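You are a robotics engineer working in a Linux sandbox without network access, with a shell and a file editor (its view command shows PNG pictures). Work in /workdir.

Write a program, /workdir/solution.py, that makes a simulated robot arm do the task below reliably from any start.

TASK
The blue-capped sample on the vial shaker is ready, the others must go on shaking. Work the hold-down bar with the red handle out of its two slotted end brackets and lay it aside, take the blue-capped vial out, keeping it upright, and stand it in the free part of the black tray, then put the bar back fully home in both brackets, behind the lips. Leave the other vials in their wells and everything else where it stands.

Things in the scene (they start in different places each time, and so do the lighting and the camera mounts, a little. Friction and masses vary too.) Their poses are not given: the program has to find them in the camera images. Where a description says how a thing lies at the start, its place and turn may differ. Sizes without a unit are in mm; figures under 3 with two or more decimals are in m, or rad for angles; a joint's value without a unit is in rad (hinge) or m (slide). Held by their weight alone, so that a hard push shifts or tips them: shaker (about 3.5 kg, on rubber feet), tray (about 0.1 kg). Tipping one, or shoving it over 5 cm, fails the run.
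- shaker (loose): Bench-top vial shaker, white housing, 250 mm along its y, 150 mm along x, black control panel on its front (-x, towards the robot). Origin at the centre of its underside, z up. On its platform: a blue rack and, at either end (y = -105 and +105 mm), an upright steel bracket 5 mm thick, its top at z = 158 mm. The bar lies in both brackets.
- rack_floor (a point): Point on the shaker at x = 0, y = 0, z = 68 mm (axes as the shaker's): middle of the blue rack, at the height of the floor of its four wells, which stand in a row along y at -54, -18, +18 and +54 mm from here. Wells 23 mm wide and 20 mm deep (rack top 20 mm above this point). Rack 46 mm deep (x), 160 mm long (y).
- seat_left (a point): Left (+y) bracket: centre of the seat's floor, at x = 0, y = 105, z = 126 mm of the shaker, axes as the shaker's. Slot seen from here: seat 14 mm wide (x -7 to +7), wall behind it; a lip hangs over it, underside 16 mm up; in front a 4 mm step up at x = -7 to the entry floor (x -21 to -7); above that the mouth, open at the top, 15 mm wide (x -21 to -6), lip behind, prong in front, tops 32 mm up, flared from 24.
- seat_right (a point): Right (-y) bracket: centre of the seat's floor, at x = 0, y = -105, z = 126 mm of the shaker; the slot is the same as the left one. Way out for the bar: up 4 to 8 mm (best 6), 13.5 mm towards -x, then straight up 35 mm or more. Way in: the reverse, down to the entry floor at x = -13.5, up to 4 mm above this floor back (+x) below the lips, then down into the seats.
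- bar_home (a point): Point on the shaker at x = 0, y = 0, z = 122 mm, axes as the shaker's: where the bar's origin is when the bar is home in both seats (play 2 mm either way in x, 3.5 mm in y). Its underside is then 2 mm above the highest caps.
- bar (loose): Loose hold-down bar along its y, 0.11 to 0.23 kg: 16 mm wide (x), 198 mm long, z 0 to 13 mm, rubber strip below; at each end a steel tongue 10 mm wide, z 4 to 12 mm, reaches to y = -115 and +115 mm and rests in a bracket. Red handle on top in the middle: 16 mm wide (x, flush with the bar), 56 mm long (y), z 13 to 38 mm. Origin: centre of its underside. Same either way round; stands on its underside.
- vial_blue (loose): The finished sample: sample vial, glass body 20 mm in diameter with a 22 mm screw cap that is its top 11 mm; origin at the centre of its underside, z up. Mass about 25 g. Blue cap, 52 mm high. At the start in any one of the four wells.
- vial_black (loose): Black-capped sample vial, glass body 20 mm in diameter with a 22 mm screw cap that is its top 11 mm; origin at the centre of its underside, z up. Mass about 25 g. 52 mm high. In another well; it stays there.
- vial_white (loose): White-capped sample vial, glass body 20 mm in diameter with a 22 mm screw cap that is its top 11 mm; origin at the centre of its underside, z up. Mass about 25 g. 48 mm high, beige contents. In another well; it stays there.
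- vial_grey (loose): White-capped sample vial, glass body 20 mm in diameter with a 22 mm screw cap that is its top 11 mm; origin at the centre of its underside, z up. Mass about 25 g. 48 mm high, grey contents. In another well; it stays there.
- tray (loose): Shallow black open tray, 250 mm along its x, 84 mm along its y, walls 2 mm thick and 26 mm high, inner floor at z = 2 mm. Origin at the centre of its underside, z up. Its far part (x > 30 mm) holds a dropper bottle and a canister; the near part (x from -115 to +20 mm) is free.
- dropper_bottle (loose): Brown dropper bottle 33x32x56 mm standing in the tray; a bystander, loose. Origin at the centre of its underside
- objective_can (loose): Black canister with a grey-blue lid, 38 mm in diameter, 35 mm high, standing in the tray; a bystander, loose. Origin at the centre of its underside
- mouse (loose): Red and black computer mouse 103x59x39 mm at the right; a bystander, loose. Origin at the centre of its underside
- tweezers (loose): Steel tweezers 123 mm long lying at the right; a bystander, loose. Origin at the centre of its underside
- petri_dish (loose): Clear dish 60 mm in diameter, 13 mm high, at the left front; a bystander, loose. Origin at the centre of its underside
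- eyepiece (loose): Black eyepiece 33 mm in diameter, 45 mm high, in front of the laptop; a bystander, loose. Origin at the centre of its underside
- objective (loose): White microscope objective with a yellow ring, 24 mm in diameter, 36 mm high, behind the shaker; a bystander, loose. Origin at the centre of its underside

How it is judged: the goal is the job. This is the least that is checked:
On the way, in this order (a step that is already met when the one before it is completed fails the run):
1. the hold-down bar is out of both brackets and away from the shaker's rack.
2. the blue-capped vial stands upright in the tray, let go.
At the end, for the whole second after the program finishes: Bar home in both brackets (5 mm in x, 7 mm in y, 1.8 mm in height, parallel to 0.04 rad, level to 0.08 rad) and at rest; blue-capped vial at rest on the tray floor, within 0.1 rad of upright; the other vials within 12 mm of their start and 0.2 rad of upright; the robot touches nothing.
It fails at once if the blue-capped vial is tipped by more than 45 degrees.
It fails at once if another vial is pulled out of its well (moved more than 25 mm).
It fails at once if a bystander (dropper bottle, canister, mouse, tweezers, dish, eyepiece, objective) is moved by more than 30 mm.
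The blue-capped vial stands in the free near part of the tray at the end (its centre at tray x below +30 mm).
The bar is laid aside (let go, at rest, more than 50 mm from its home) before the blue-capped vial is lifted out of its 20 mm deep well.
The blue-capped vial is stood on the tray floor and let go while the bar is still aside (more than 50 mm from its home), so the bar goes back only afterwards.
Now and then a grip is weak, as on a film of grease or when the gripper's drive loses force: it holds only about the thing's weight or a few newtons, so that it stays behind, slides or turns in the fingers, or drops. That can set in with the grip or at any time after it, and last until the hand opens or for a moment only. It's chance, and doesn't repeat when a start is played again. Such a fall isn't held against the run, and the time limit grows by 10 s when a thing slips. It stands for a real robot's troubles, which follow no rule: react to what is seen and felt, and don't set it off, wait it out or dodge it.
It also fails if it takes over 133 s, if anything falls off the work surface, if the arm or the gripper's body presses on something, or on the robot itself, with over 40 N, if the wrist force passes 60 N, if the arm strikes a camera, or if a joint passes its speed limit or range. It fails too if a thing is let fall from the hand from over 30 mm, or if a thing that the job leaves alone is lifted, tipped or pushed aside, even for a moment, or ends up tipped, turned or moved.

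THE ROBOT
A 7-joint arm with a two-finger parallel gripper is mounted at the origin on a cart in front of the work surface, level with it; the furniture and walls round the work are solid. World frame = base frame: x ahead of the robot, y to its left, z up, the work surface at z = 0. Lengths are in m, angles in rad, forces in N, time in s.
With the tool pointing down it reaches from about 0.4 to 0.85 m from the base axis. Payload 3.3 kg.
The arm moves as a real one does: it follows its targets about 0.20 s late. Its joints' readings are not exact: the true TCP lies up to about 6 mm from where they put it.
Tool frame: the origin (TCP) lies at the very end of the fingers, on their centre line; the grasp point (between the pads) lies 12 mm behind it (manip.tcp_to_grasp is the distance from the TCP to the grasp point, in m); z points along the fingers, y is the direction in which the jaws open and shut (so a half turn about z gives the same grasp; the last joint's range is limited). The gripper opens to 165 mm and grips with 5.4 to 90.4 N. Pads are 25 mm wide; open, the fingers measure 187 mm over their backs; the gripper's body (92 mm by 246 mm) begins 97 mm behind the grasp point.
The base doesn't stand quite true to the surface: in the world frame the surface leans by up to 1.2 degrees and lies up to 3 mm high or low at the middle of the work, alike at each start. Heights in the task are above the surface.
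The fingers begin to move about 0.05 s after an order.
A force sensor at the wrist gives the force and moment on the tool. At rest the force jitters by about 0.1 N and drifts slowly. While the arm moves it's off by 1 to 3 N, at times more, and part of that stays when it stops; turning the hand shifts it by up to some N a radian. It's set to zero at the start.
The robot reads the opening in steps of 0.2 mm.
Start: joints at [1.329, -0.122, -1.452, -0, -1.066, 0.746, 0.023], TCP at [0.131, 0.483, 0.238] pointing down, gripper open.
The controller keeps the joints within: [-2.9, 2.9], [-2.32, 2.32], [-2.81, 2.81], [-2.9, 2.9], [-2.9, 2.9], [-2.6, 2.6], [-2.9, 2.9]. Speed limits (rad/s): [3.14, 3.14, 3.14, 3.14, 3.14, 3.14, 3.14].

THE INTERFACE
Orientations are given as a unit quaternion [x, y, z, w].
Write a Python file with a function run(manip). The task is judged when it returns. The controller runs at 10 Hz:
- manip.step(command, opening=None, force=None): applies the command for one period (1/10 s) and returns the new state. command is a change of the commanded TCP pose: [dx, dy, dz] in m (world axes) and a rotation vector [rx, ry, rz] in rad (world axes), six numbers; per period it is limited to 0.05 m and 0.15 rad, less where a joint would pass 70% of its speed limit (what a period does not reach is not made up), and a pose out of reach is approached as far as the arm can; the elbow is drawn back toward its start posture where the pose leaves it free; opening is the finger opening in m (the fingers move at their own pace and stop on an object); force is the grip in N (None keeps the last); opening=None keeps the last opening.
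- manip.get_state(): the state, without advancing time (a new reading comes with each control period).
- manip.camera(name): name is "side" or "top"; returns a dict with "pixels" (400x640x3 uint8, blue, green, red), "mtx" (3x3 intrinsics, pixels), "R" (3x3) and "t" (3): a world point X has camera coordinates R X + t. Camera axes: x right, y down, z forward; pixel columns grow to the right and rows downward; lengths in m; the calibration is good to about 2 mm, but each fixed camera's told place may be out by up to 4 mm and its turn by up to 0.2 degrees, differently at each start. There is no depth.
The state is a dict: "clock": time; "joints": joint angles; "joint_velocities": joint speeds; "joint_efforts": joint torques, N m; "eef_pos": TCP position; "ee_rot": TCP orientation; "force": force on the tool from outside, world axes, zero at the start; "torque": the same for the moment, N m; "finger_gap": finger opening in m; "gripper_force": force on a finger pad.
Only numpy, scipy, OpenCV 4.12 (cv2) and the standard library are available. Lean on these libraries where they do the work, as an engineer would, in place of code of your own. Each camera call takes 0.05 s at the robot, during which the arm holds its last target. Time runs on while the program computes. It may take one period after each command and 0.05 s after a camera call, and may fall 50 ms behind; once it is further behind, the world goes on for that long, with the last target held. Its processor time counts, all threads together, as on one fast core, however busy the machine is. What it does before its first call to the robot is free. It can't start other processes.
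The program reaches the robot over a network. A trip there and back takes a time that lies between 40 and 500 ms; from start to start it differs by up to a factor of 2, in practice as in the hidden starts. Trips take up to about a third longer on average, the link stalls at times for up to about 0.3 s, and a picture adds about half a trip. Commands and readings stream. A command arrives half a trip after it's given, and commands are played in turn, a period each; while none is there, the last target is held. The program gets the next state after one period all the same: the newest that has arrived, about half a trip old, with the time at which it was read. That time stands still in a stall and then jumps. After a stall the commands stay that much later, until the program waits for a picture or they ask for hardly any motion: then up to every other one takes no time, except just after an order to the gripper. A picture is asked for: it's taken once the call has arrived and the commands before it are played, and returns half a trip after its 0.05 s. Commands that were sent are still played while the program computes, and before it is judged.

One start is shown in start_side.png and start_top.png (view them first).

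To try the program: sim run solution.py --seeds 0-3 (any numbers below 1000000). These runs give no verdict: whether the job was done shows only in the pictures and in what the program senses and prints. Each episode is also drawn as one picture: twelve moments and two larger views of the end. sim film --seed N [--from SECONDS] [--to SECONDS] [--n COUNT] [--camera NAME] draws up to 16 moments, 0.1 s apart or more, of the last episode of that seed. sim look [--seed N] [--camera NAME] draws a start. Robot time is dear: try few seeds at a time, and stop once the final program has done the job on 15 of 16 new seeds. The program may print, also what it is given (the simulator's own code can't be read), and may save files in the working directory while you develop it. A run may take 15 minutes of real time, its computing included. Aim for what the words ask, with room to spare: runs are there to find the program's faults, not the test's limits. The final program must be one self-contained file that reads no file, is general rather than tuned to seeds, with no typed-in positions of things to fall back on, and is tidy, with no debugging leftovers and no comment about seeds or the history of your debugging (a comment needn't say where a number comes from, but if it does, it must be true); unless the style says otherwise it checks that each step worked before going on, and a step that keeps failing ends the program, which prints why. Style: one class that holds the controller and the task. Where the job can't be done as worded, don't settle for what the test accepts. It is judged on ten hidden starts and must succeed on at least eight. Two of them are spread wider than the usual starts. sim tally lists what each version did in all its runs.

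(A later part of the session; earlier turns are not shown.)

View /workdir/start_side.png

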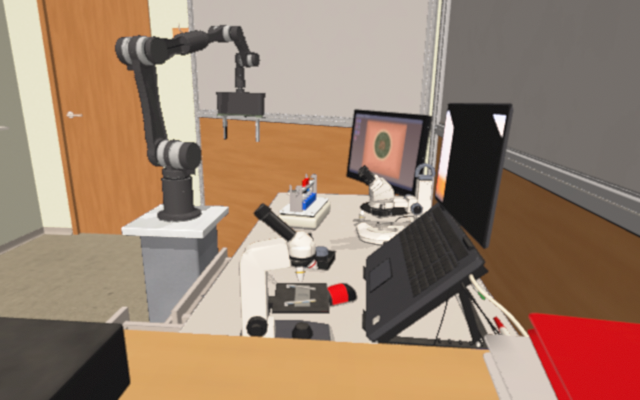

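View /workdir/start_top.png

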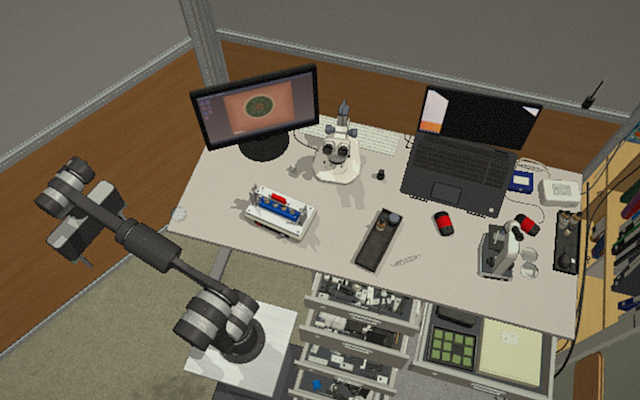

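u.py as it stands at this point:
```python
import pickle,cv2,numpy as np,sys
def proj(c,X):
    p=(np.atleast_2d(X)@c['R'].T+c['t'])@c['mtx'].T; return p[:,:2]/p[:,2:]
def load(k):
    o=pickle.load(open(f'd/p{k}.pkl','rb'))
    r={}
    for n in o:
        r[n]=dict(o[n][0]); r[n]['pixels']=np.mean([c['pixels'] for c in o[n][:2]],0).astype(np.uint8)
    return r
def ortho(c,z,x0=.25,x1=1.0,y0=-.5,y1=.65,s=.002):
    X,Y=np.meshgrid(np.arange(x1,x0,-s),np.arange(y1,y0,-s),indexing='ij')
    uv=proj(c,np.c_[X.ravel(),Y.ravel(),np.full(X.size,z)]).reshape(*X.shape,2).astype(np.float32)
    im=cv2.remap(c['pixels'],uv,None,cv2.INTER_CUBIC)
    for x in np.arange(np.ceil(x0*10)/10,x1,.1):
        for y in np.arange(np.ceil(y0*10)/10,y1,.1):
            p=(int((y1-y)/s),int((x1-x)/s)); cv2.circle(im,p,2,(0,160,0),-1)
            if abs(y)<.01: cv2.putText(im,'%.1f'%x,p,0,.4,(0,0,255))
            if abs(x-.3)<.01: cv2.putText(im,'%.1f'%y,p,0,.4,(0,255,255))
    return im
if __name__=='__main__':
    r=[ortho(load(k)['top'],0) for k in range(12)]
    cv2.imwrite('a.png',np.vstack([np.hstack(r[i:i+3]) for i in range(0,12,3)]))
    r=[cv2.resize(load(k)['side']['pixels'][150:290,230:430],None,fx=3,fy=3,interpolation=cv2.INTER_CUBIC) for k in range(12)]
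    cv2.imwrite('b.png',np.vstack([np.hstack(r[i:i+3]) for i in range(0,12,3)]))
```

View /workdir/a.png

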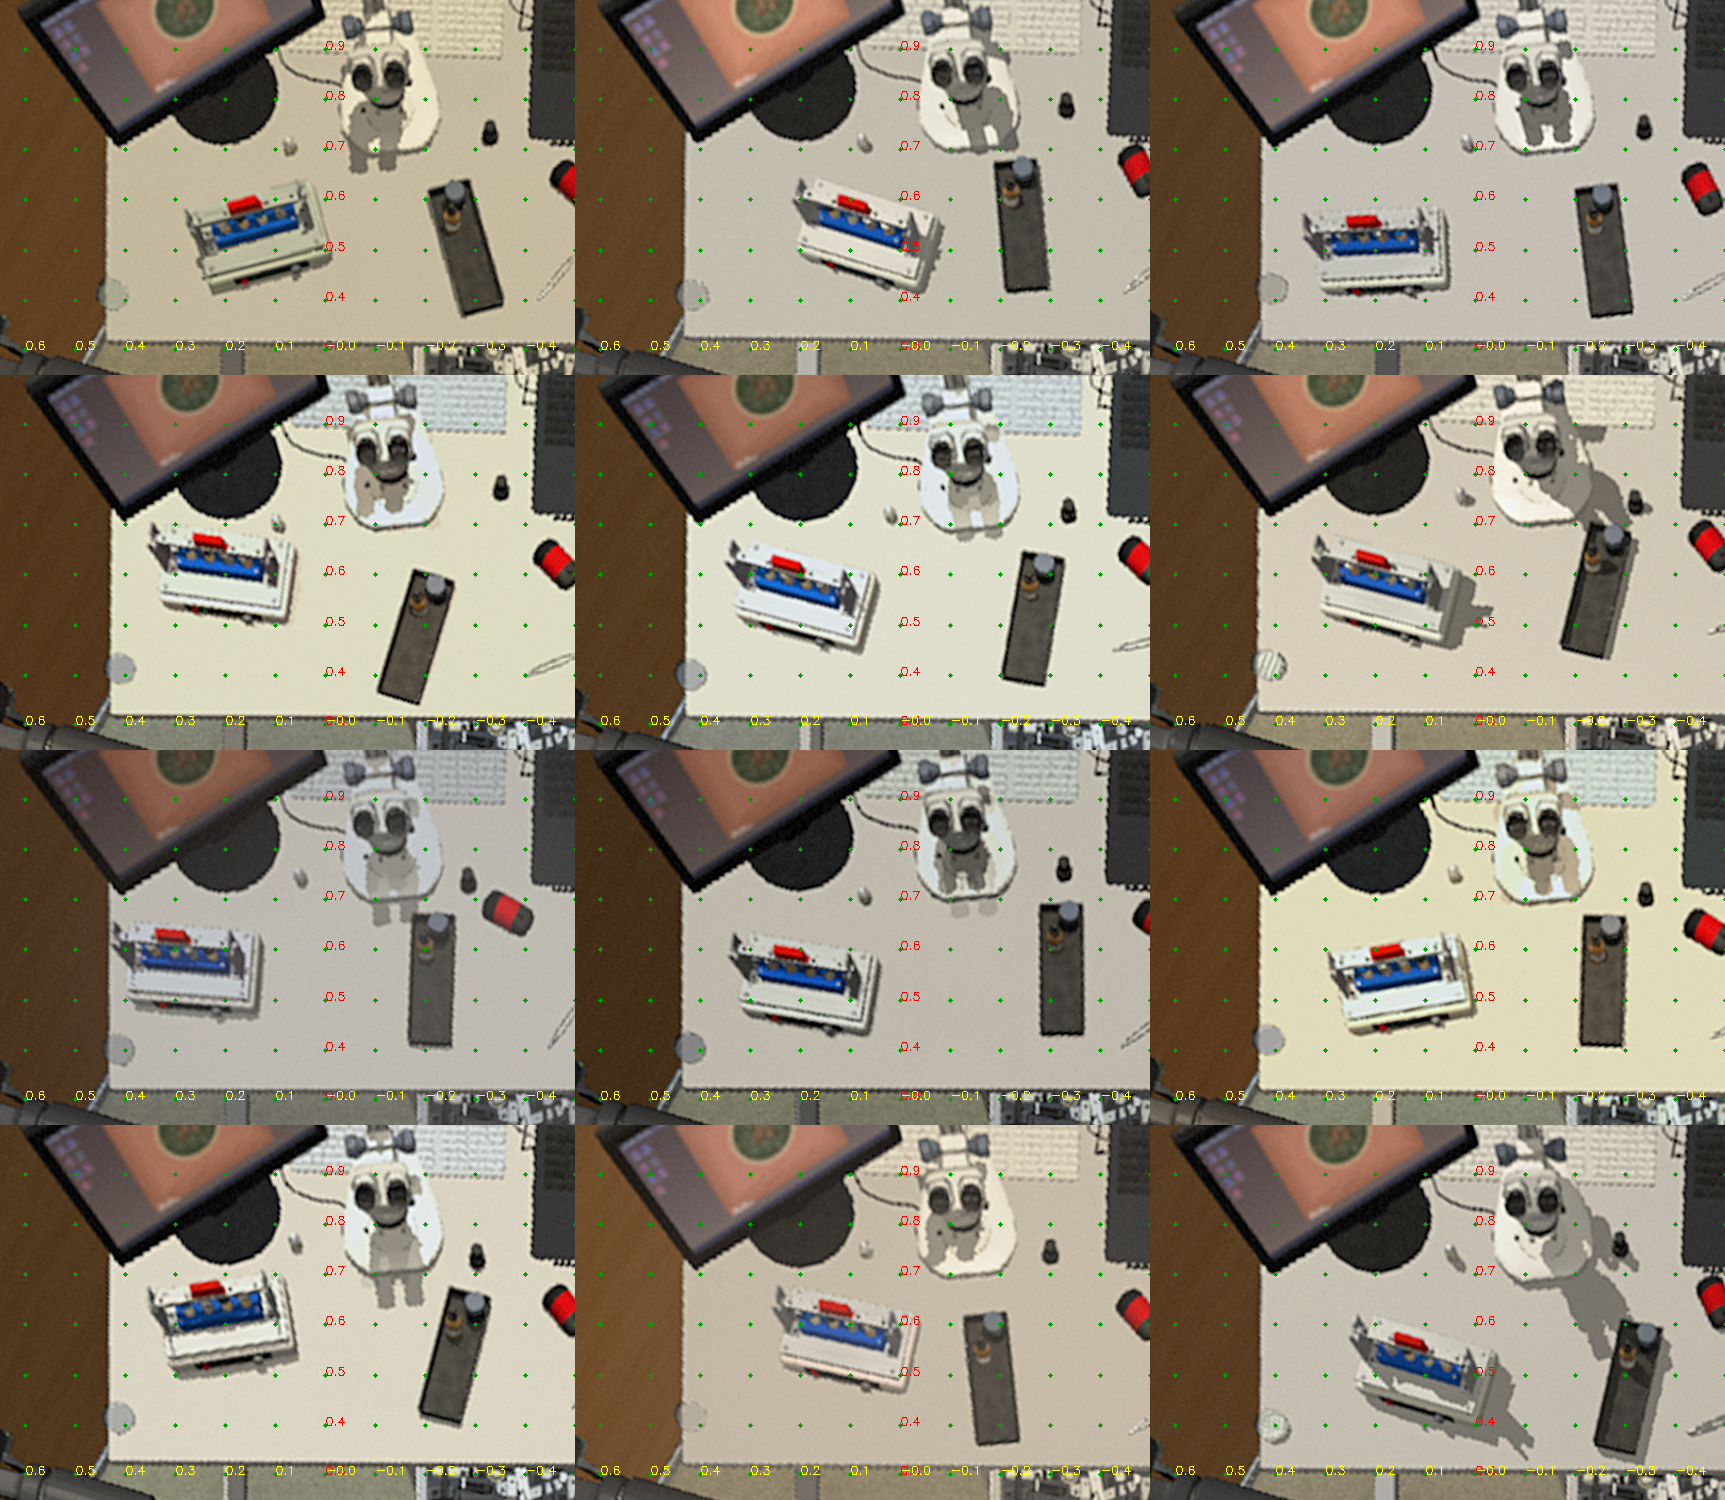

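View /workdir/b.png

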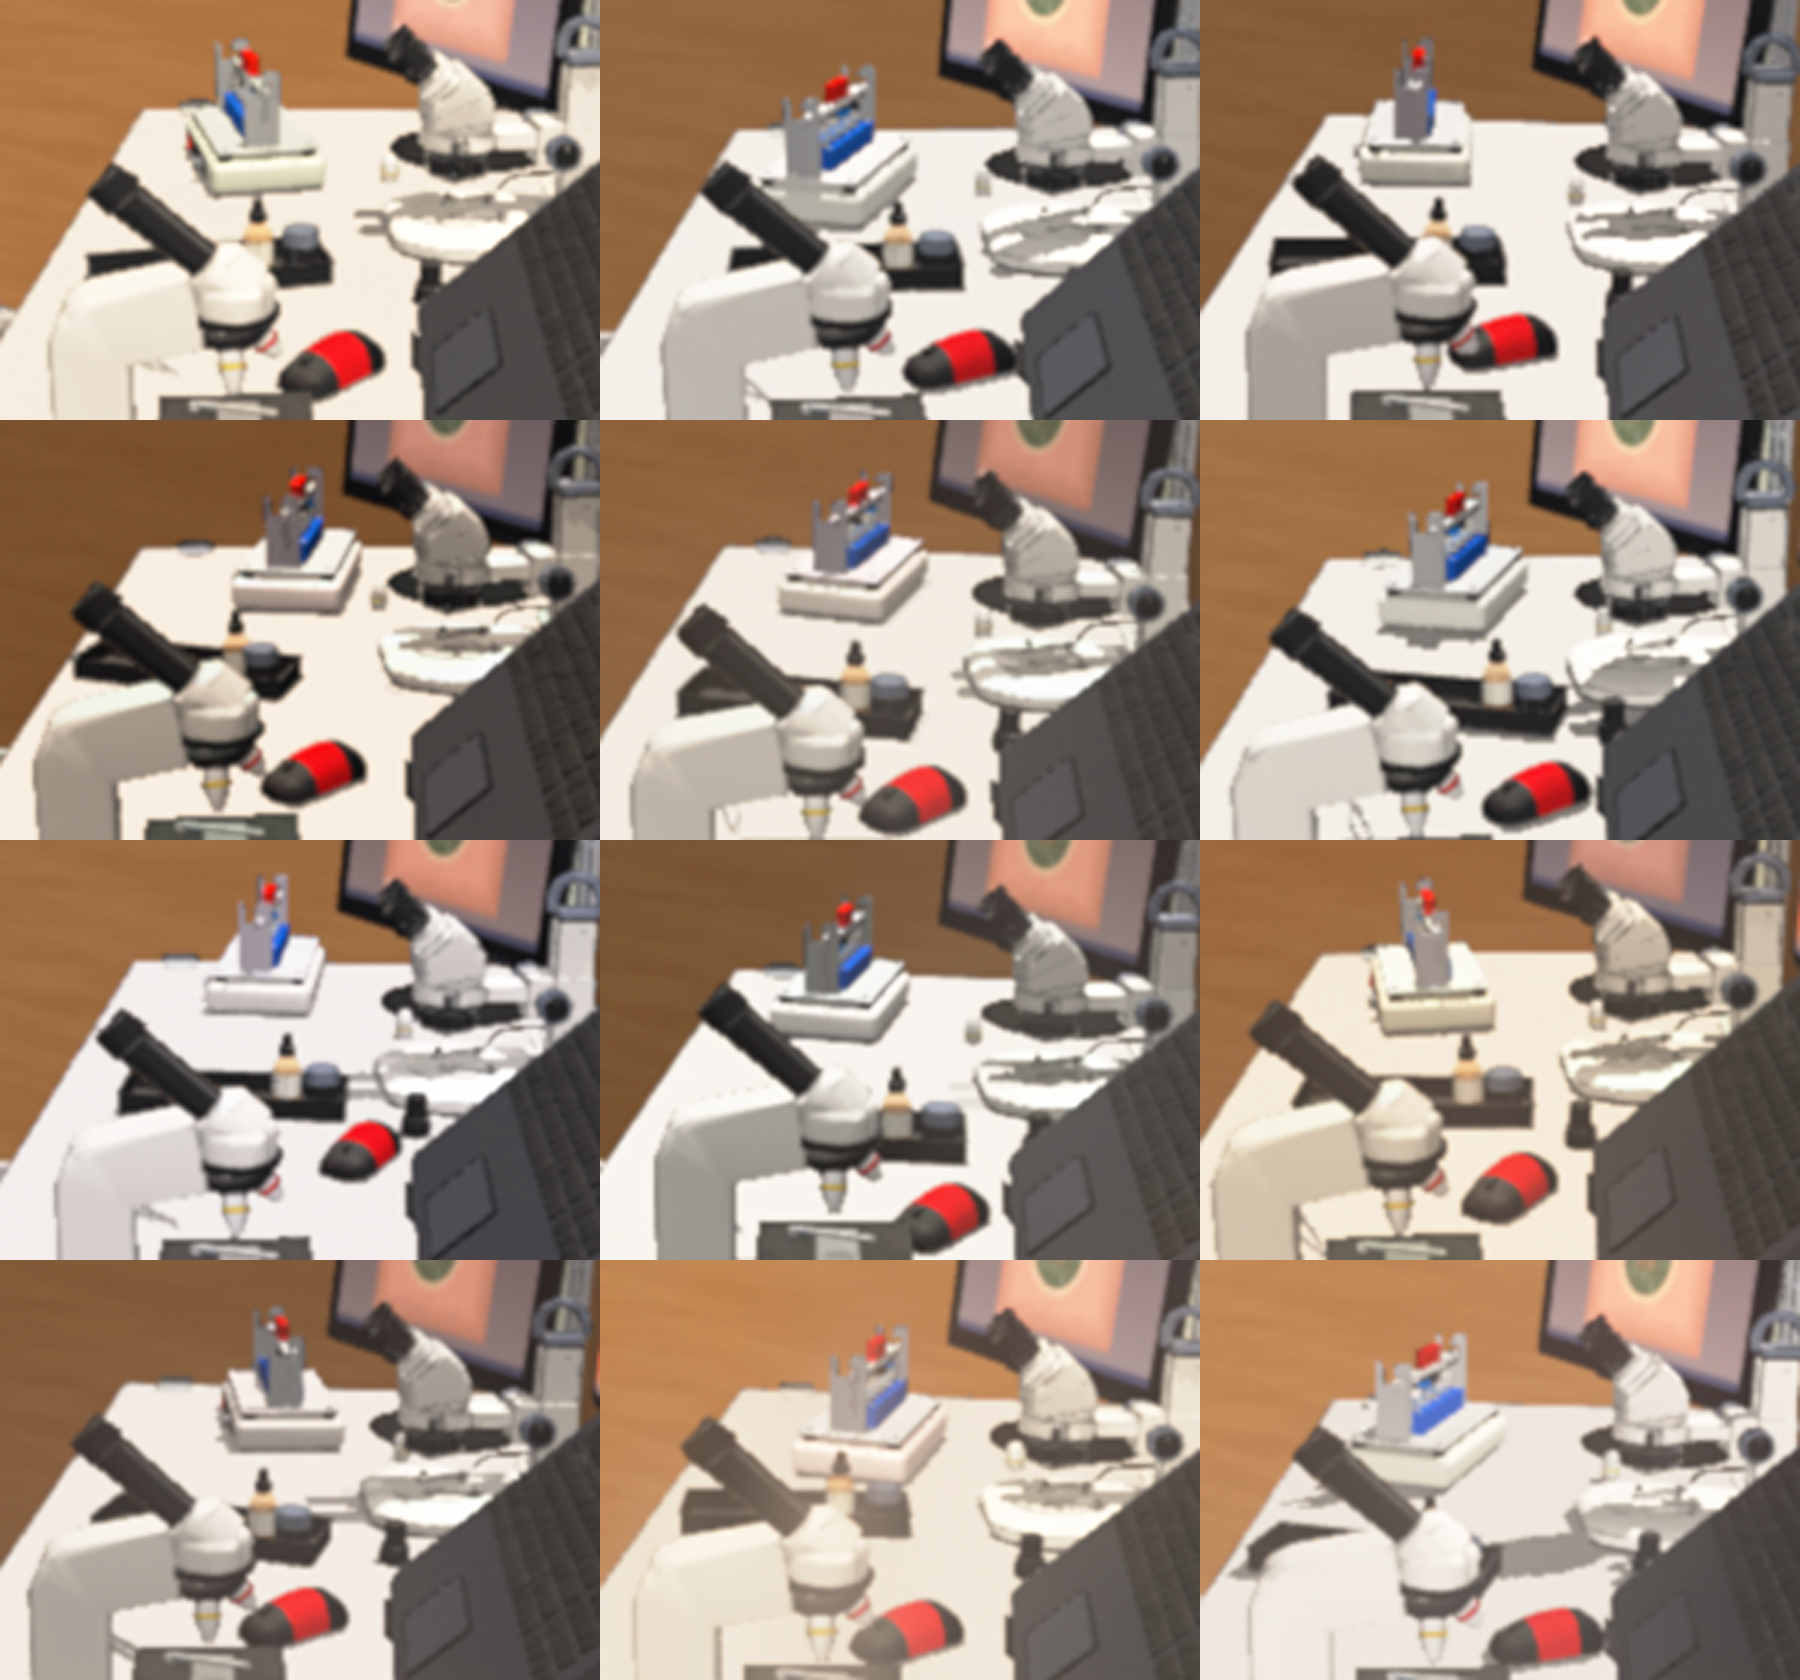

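```bash
cd /workdir; cat > vis.py <<'E'
from u import *
from scipy import ndimage, optimize
def back(c,uv,z):
    uv=np.atleast_2d(uv); o=-c['R'].T@c['t']
    d=np.c_[uv,np.ones(len(uv))]@np.linalg.inv(c['mtx']).T@c['R']
    return o+d*((z-o[2])/d[:,2])[:,None]
def tri(cs,uvs):
    A=np.zeros((3,3));b=np.zeros(3)
    for c,uv in zip(cs,uvs):
        o=-c['R'].T@c['t'];d=c['R'].T@np.linalg.inv(c['mtx'])@np.r_[uv,1];d/=np.linalg.norm(d)
        P=np.eye(3)-np.outer(d,d);A+=P;b+=P@o
    return np.linalg.solve(A,b)
if __name__=='__main__':
    o=load(0)
    cv2.imwrite('a.png',np.vstack([cv2.resize(o['top']['pixels'][40:240,160:400],None,fx=5,fy=5),cv2.resize(o['side']['pixels'][80:240,280:520],None,fx=5,fy=5)]))
E
python3 vis.py
```

View /workdir/a.png

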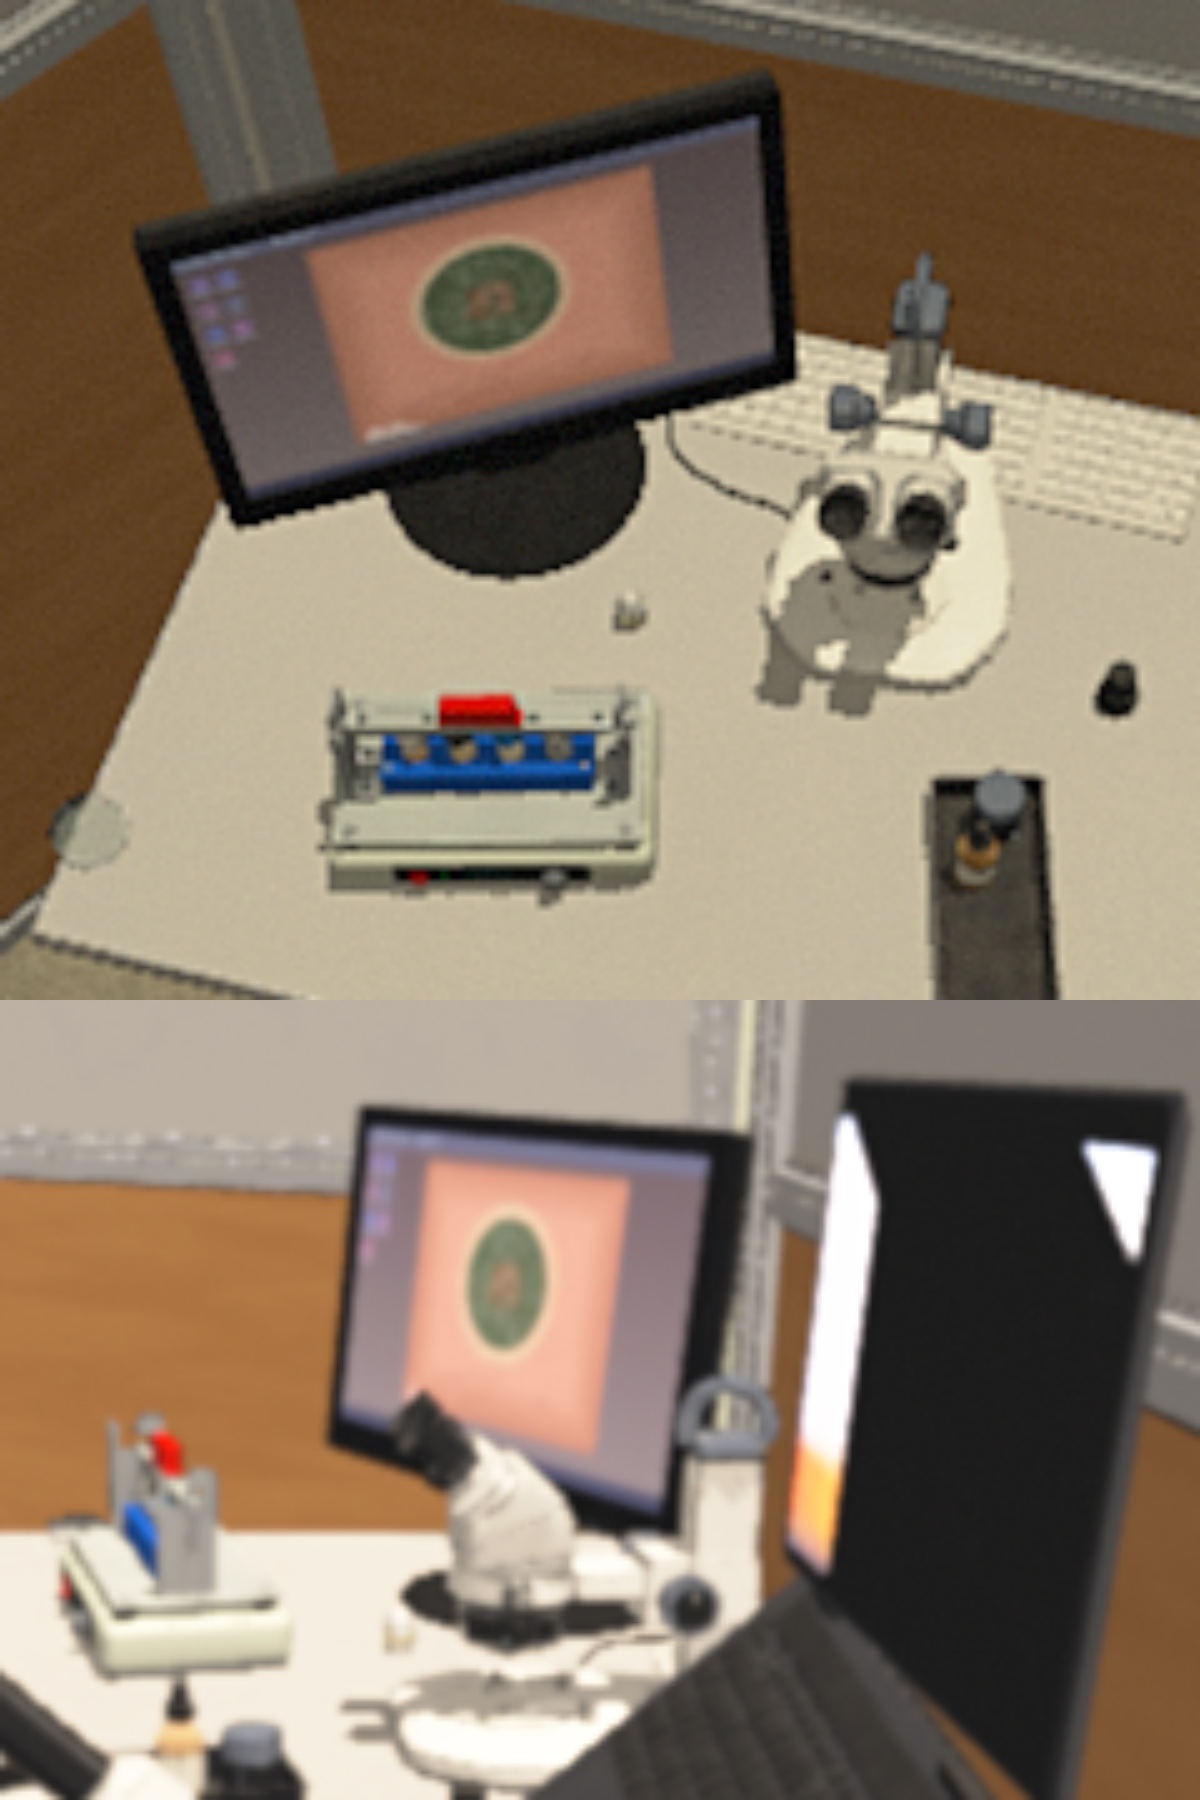

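```bash
cd /workdir; cat >> vis.py <<'E'
def grid(c,p,yaw,xs,ys,z):
    X,Y=np.meshgrid(xs,ys,indexing='ij'); cs,sn=np.cos(yaw),np.sin(yaw)
    P=np.c_[p[0]+cs*X.ravel()-sn*Y.ravel(),p[1]+sn*X.ravel()+cs*Y.ravel(),np.full(X.size,z)]
    uv=proj(c,P).reshape(*X.shape,2).astype(np.float32)
    return cv2.remap(c['pixels'].astype(np.float32),uv,None,cv2.INTER_CUBIC)
def blobs(mask,amin):
    n,lab,st,cen=cv2.connectedComponentsWithStats(mask.astype(np.uint8))
    return [np.argwhere(lab==i)[:,::-1].astype(float) for i in range(1,n) if st[i,4]>=amin]
def shaker(c):
    b,g,r=c['pixels'].astype(float).transpose(2,0,1)
    best=None
    reds=[back(c,q.mean(0),.1475)[0] for q in blobs((r-np.maximum(g,b)>45)&(r>1.8*g),25)]
    for q in blobs((b-r>35)&(b>1.4*r),100):
        P=back(c,q,.08)[:,:2]; m=P.mean(0)
        h=min(reds,key=lambda h:np.linalg.norm(h[:2]-m))
        if np.linalg.norm(h[:2]-m)<.03: best=(P,h)
    P,h=best
    v=np.linalg.eigh(np.cov(P.T))[1][:,0]; v*=np.sign(v[0]); y0=np.arctan2(v[1],v[0])
    def sharp(a):
        im=grid(c,h,a,np.arange(-.095,.045,.001),np.arange(-.085,.085,.002),.075)
        return -np.square(np.diff(im.mean(1),axis=0)).sum()
    A=y0+np.arange(-.08,.08,.004); S=np.array([sharp(a) for a in A]); i=S.argmin()
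    k=np.polyfit(A[i-4:i+5],S[i-4:i+5],2); y1=-k[1]/2/k[0]
    return h,y0,y1
if __name__=='__main__':
    cs=[o['top'],o['side']]
    for a,b in [((138,240),(362,108)),((235,525),(328,440)),((795,378),(670,535)),((845,510),(420,420))]:
        print(tri(cs,[np.array(a)/5+(160,40),np.array(b)/5+(280,80)]).round(3))
    R=[]
    for k in range(12):
        o=load(k);c=o['top']; h,y0,y1=shaker(c)
        s=o['side'];b,g,r=s['pixels'].astype(float).transpose(2,0,1)
        q=min([q.mean(0) for q in blobs((r-np.maximum(g,b)>45)&(r>2.2*g),10)],key=lambda q:np.linalg.norm(q-proj(s,h)[0]))
        print(k,h.round(4),np.degrees([y0,y1]).round(2),(1000*(tri([c,s],[proj(c,h)[0],q])-h)).round(1))
        R.append(np.clip(grid(c,h,y1,np.arange(.09,-.12,-.0005),np.arange(.15,-.15,-.0005),.088),0,255).astype(np.uint8))
    cv2.imwrite('a.png',np.vstack([np.hstack(R[i:i+3]) for i in range(0,12,3)]))
E
python3 vis.py
```

View /workdir/a.png

```text
[0.689 0.384 0.402]
[0.655 0.37  0.102]
[ 0.9   -0.024  0.106]
[ 0.715 -0.113  0.212]
0 [0.519  0.1171 0.1475] [14.82 14.59] [ 4.6  1.8 -3.3]
1 [0.5196 0.0556 0.1475] [-17.17 -16.79] [-3.9 -1.6  4.2]
2 [0.4886 0.1743 0.1475] [3.52 2.62] [ 1.5 -0.   2.3]
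3 [0.5888 0.1816 0.1475] [-9.4  -7.85] [-4.4 -3.3 10.9]
4 [0.5465 0.1749 0.1475] [-15.91 -14.77] [-0.9 -1.4  5.7]
5 [0.5567 0.1577 0.1475] [-14.55 -14.36] [-7.8 -3.6  7.9]
6 [0.5539 0.2485 0.1475] [-4.32 -4.52] [-1.3 -2.3  7.9]
7 [0.5214 0.1709 0.1475] [-9.49 -9.63] [-6.6 -3.2  7. ]
8 [0.5226 0.1333 0.1475] [8.28 9.38] [1.7 0.5 0.2]
9 [0.5927 0.1862 0.1475] [7.98 9.05] [-8.7 -4.1  8.6]
10 [0.5584 0.0877 0.1475] [-12.98 -12.4 ] [-4.7 -2.4  7.6]
11 [0.4944 0.0875 0.1475] [-16.61 -16.3 ] [ 1.4 -0.3  4.3]
```

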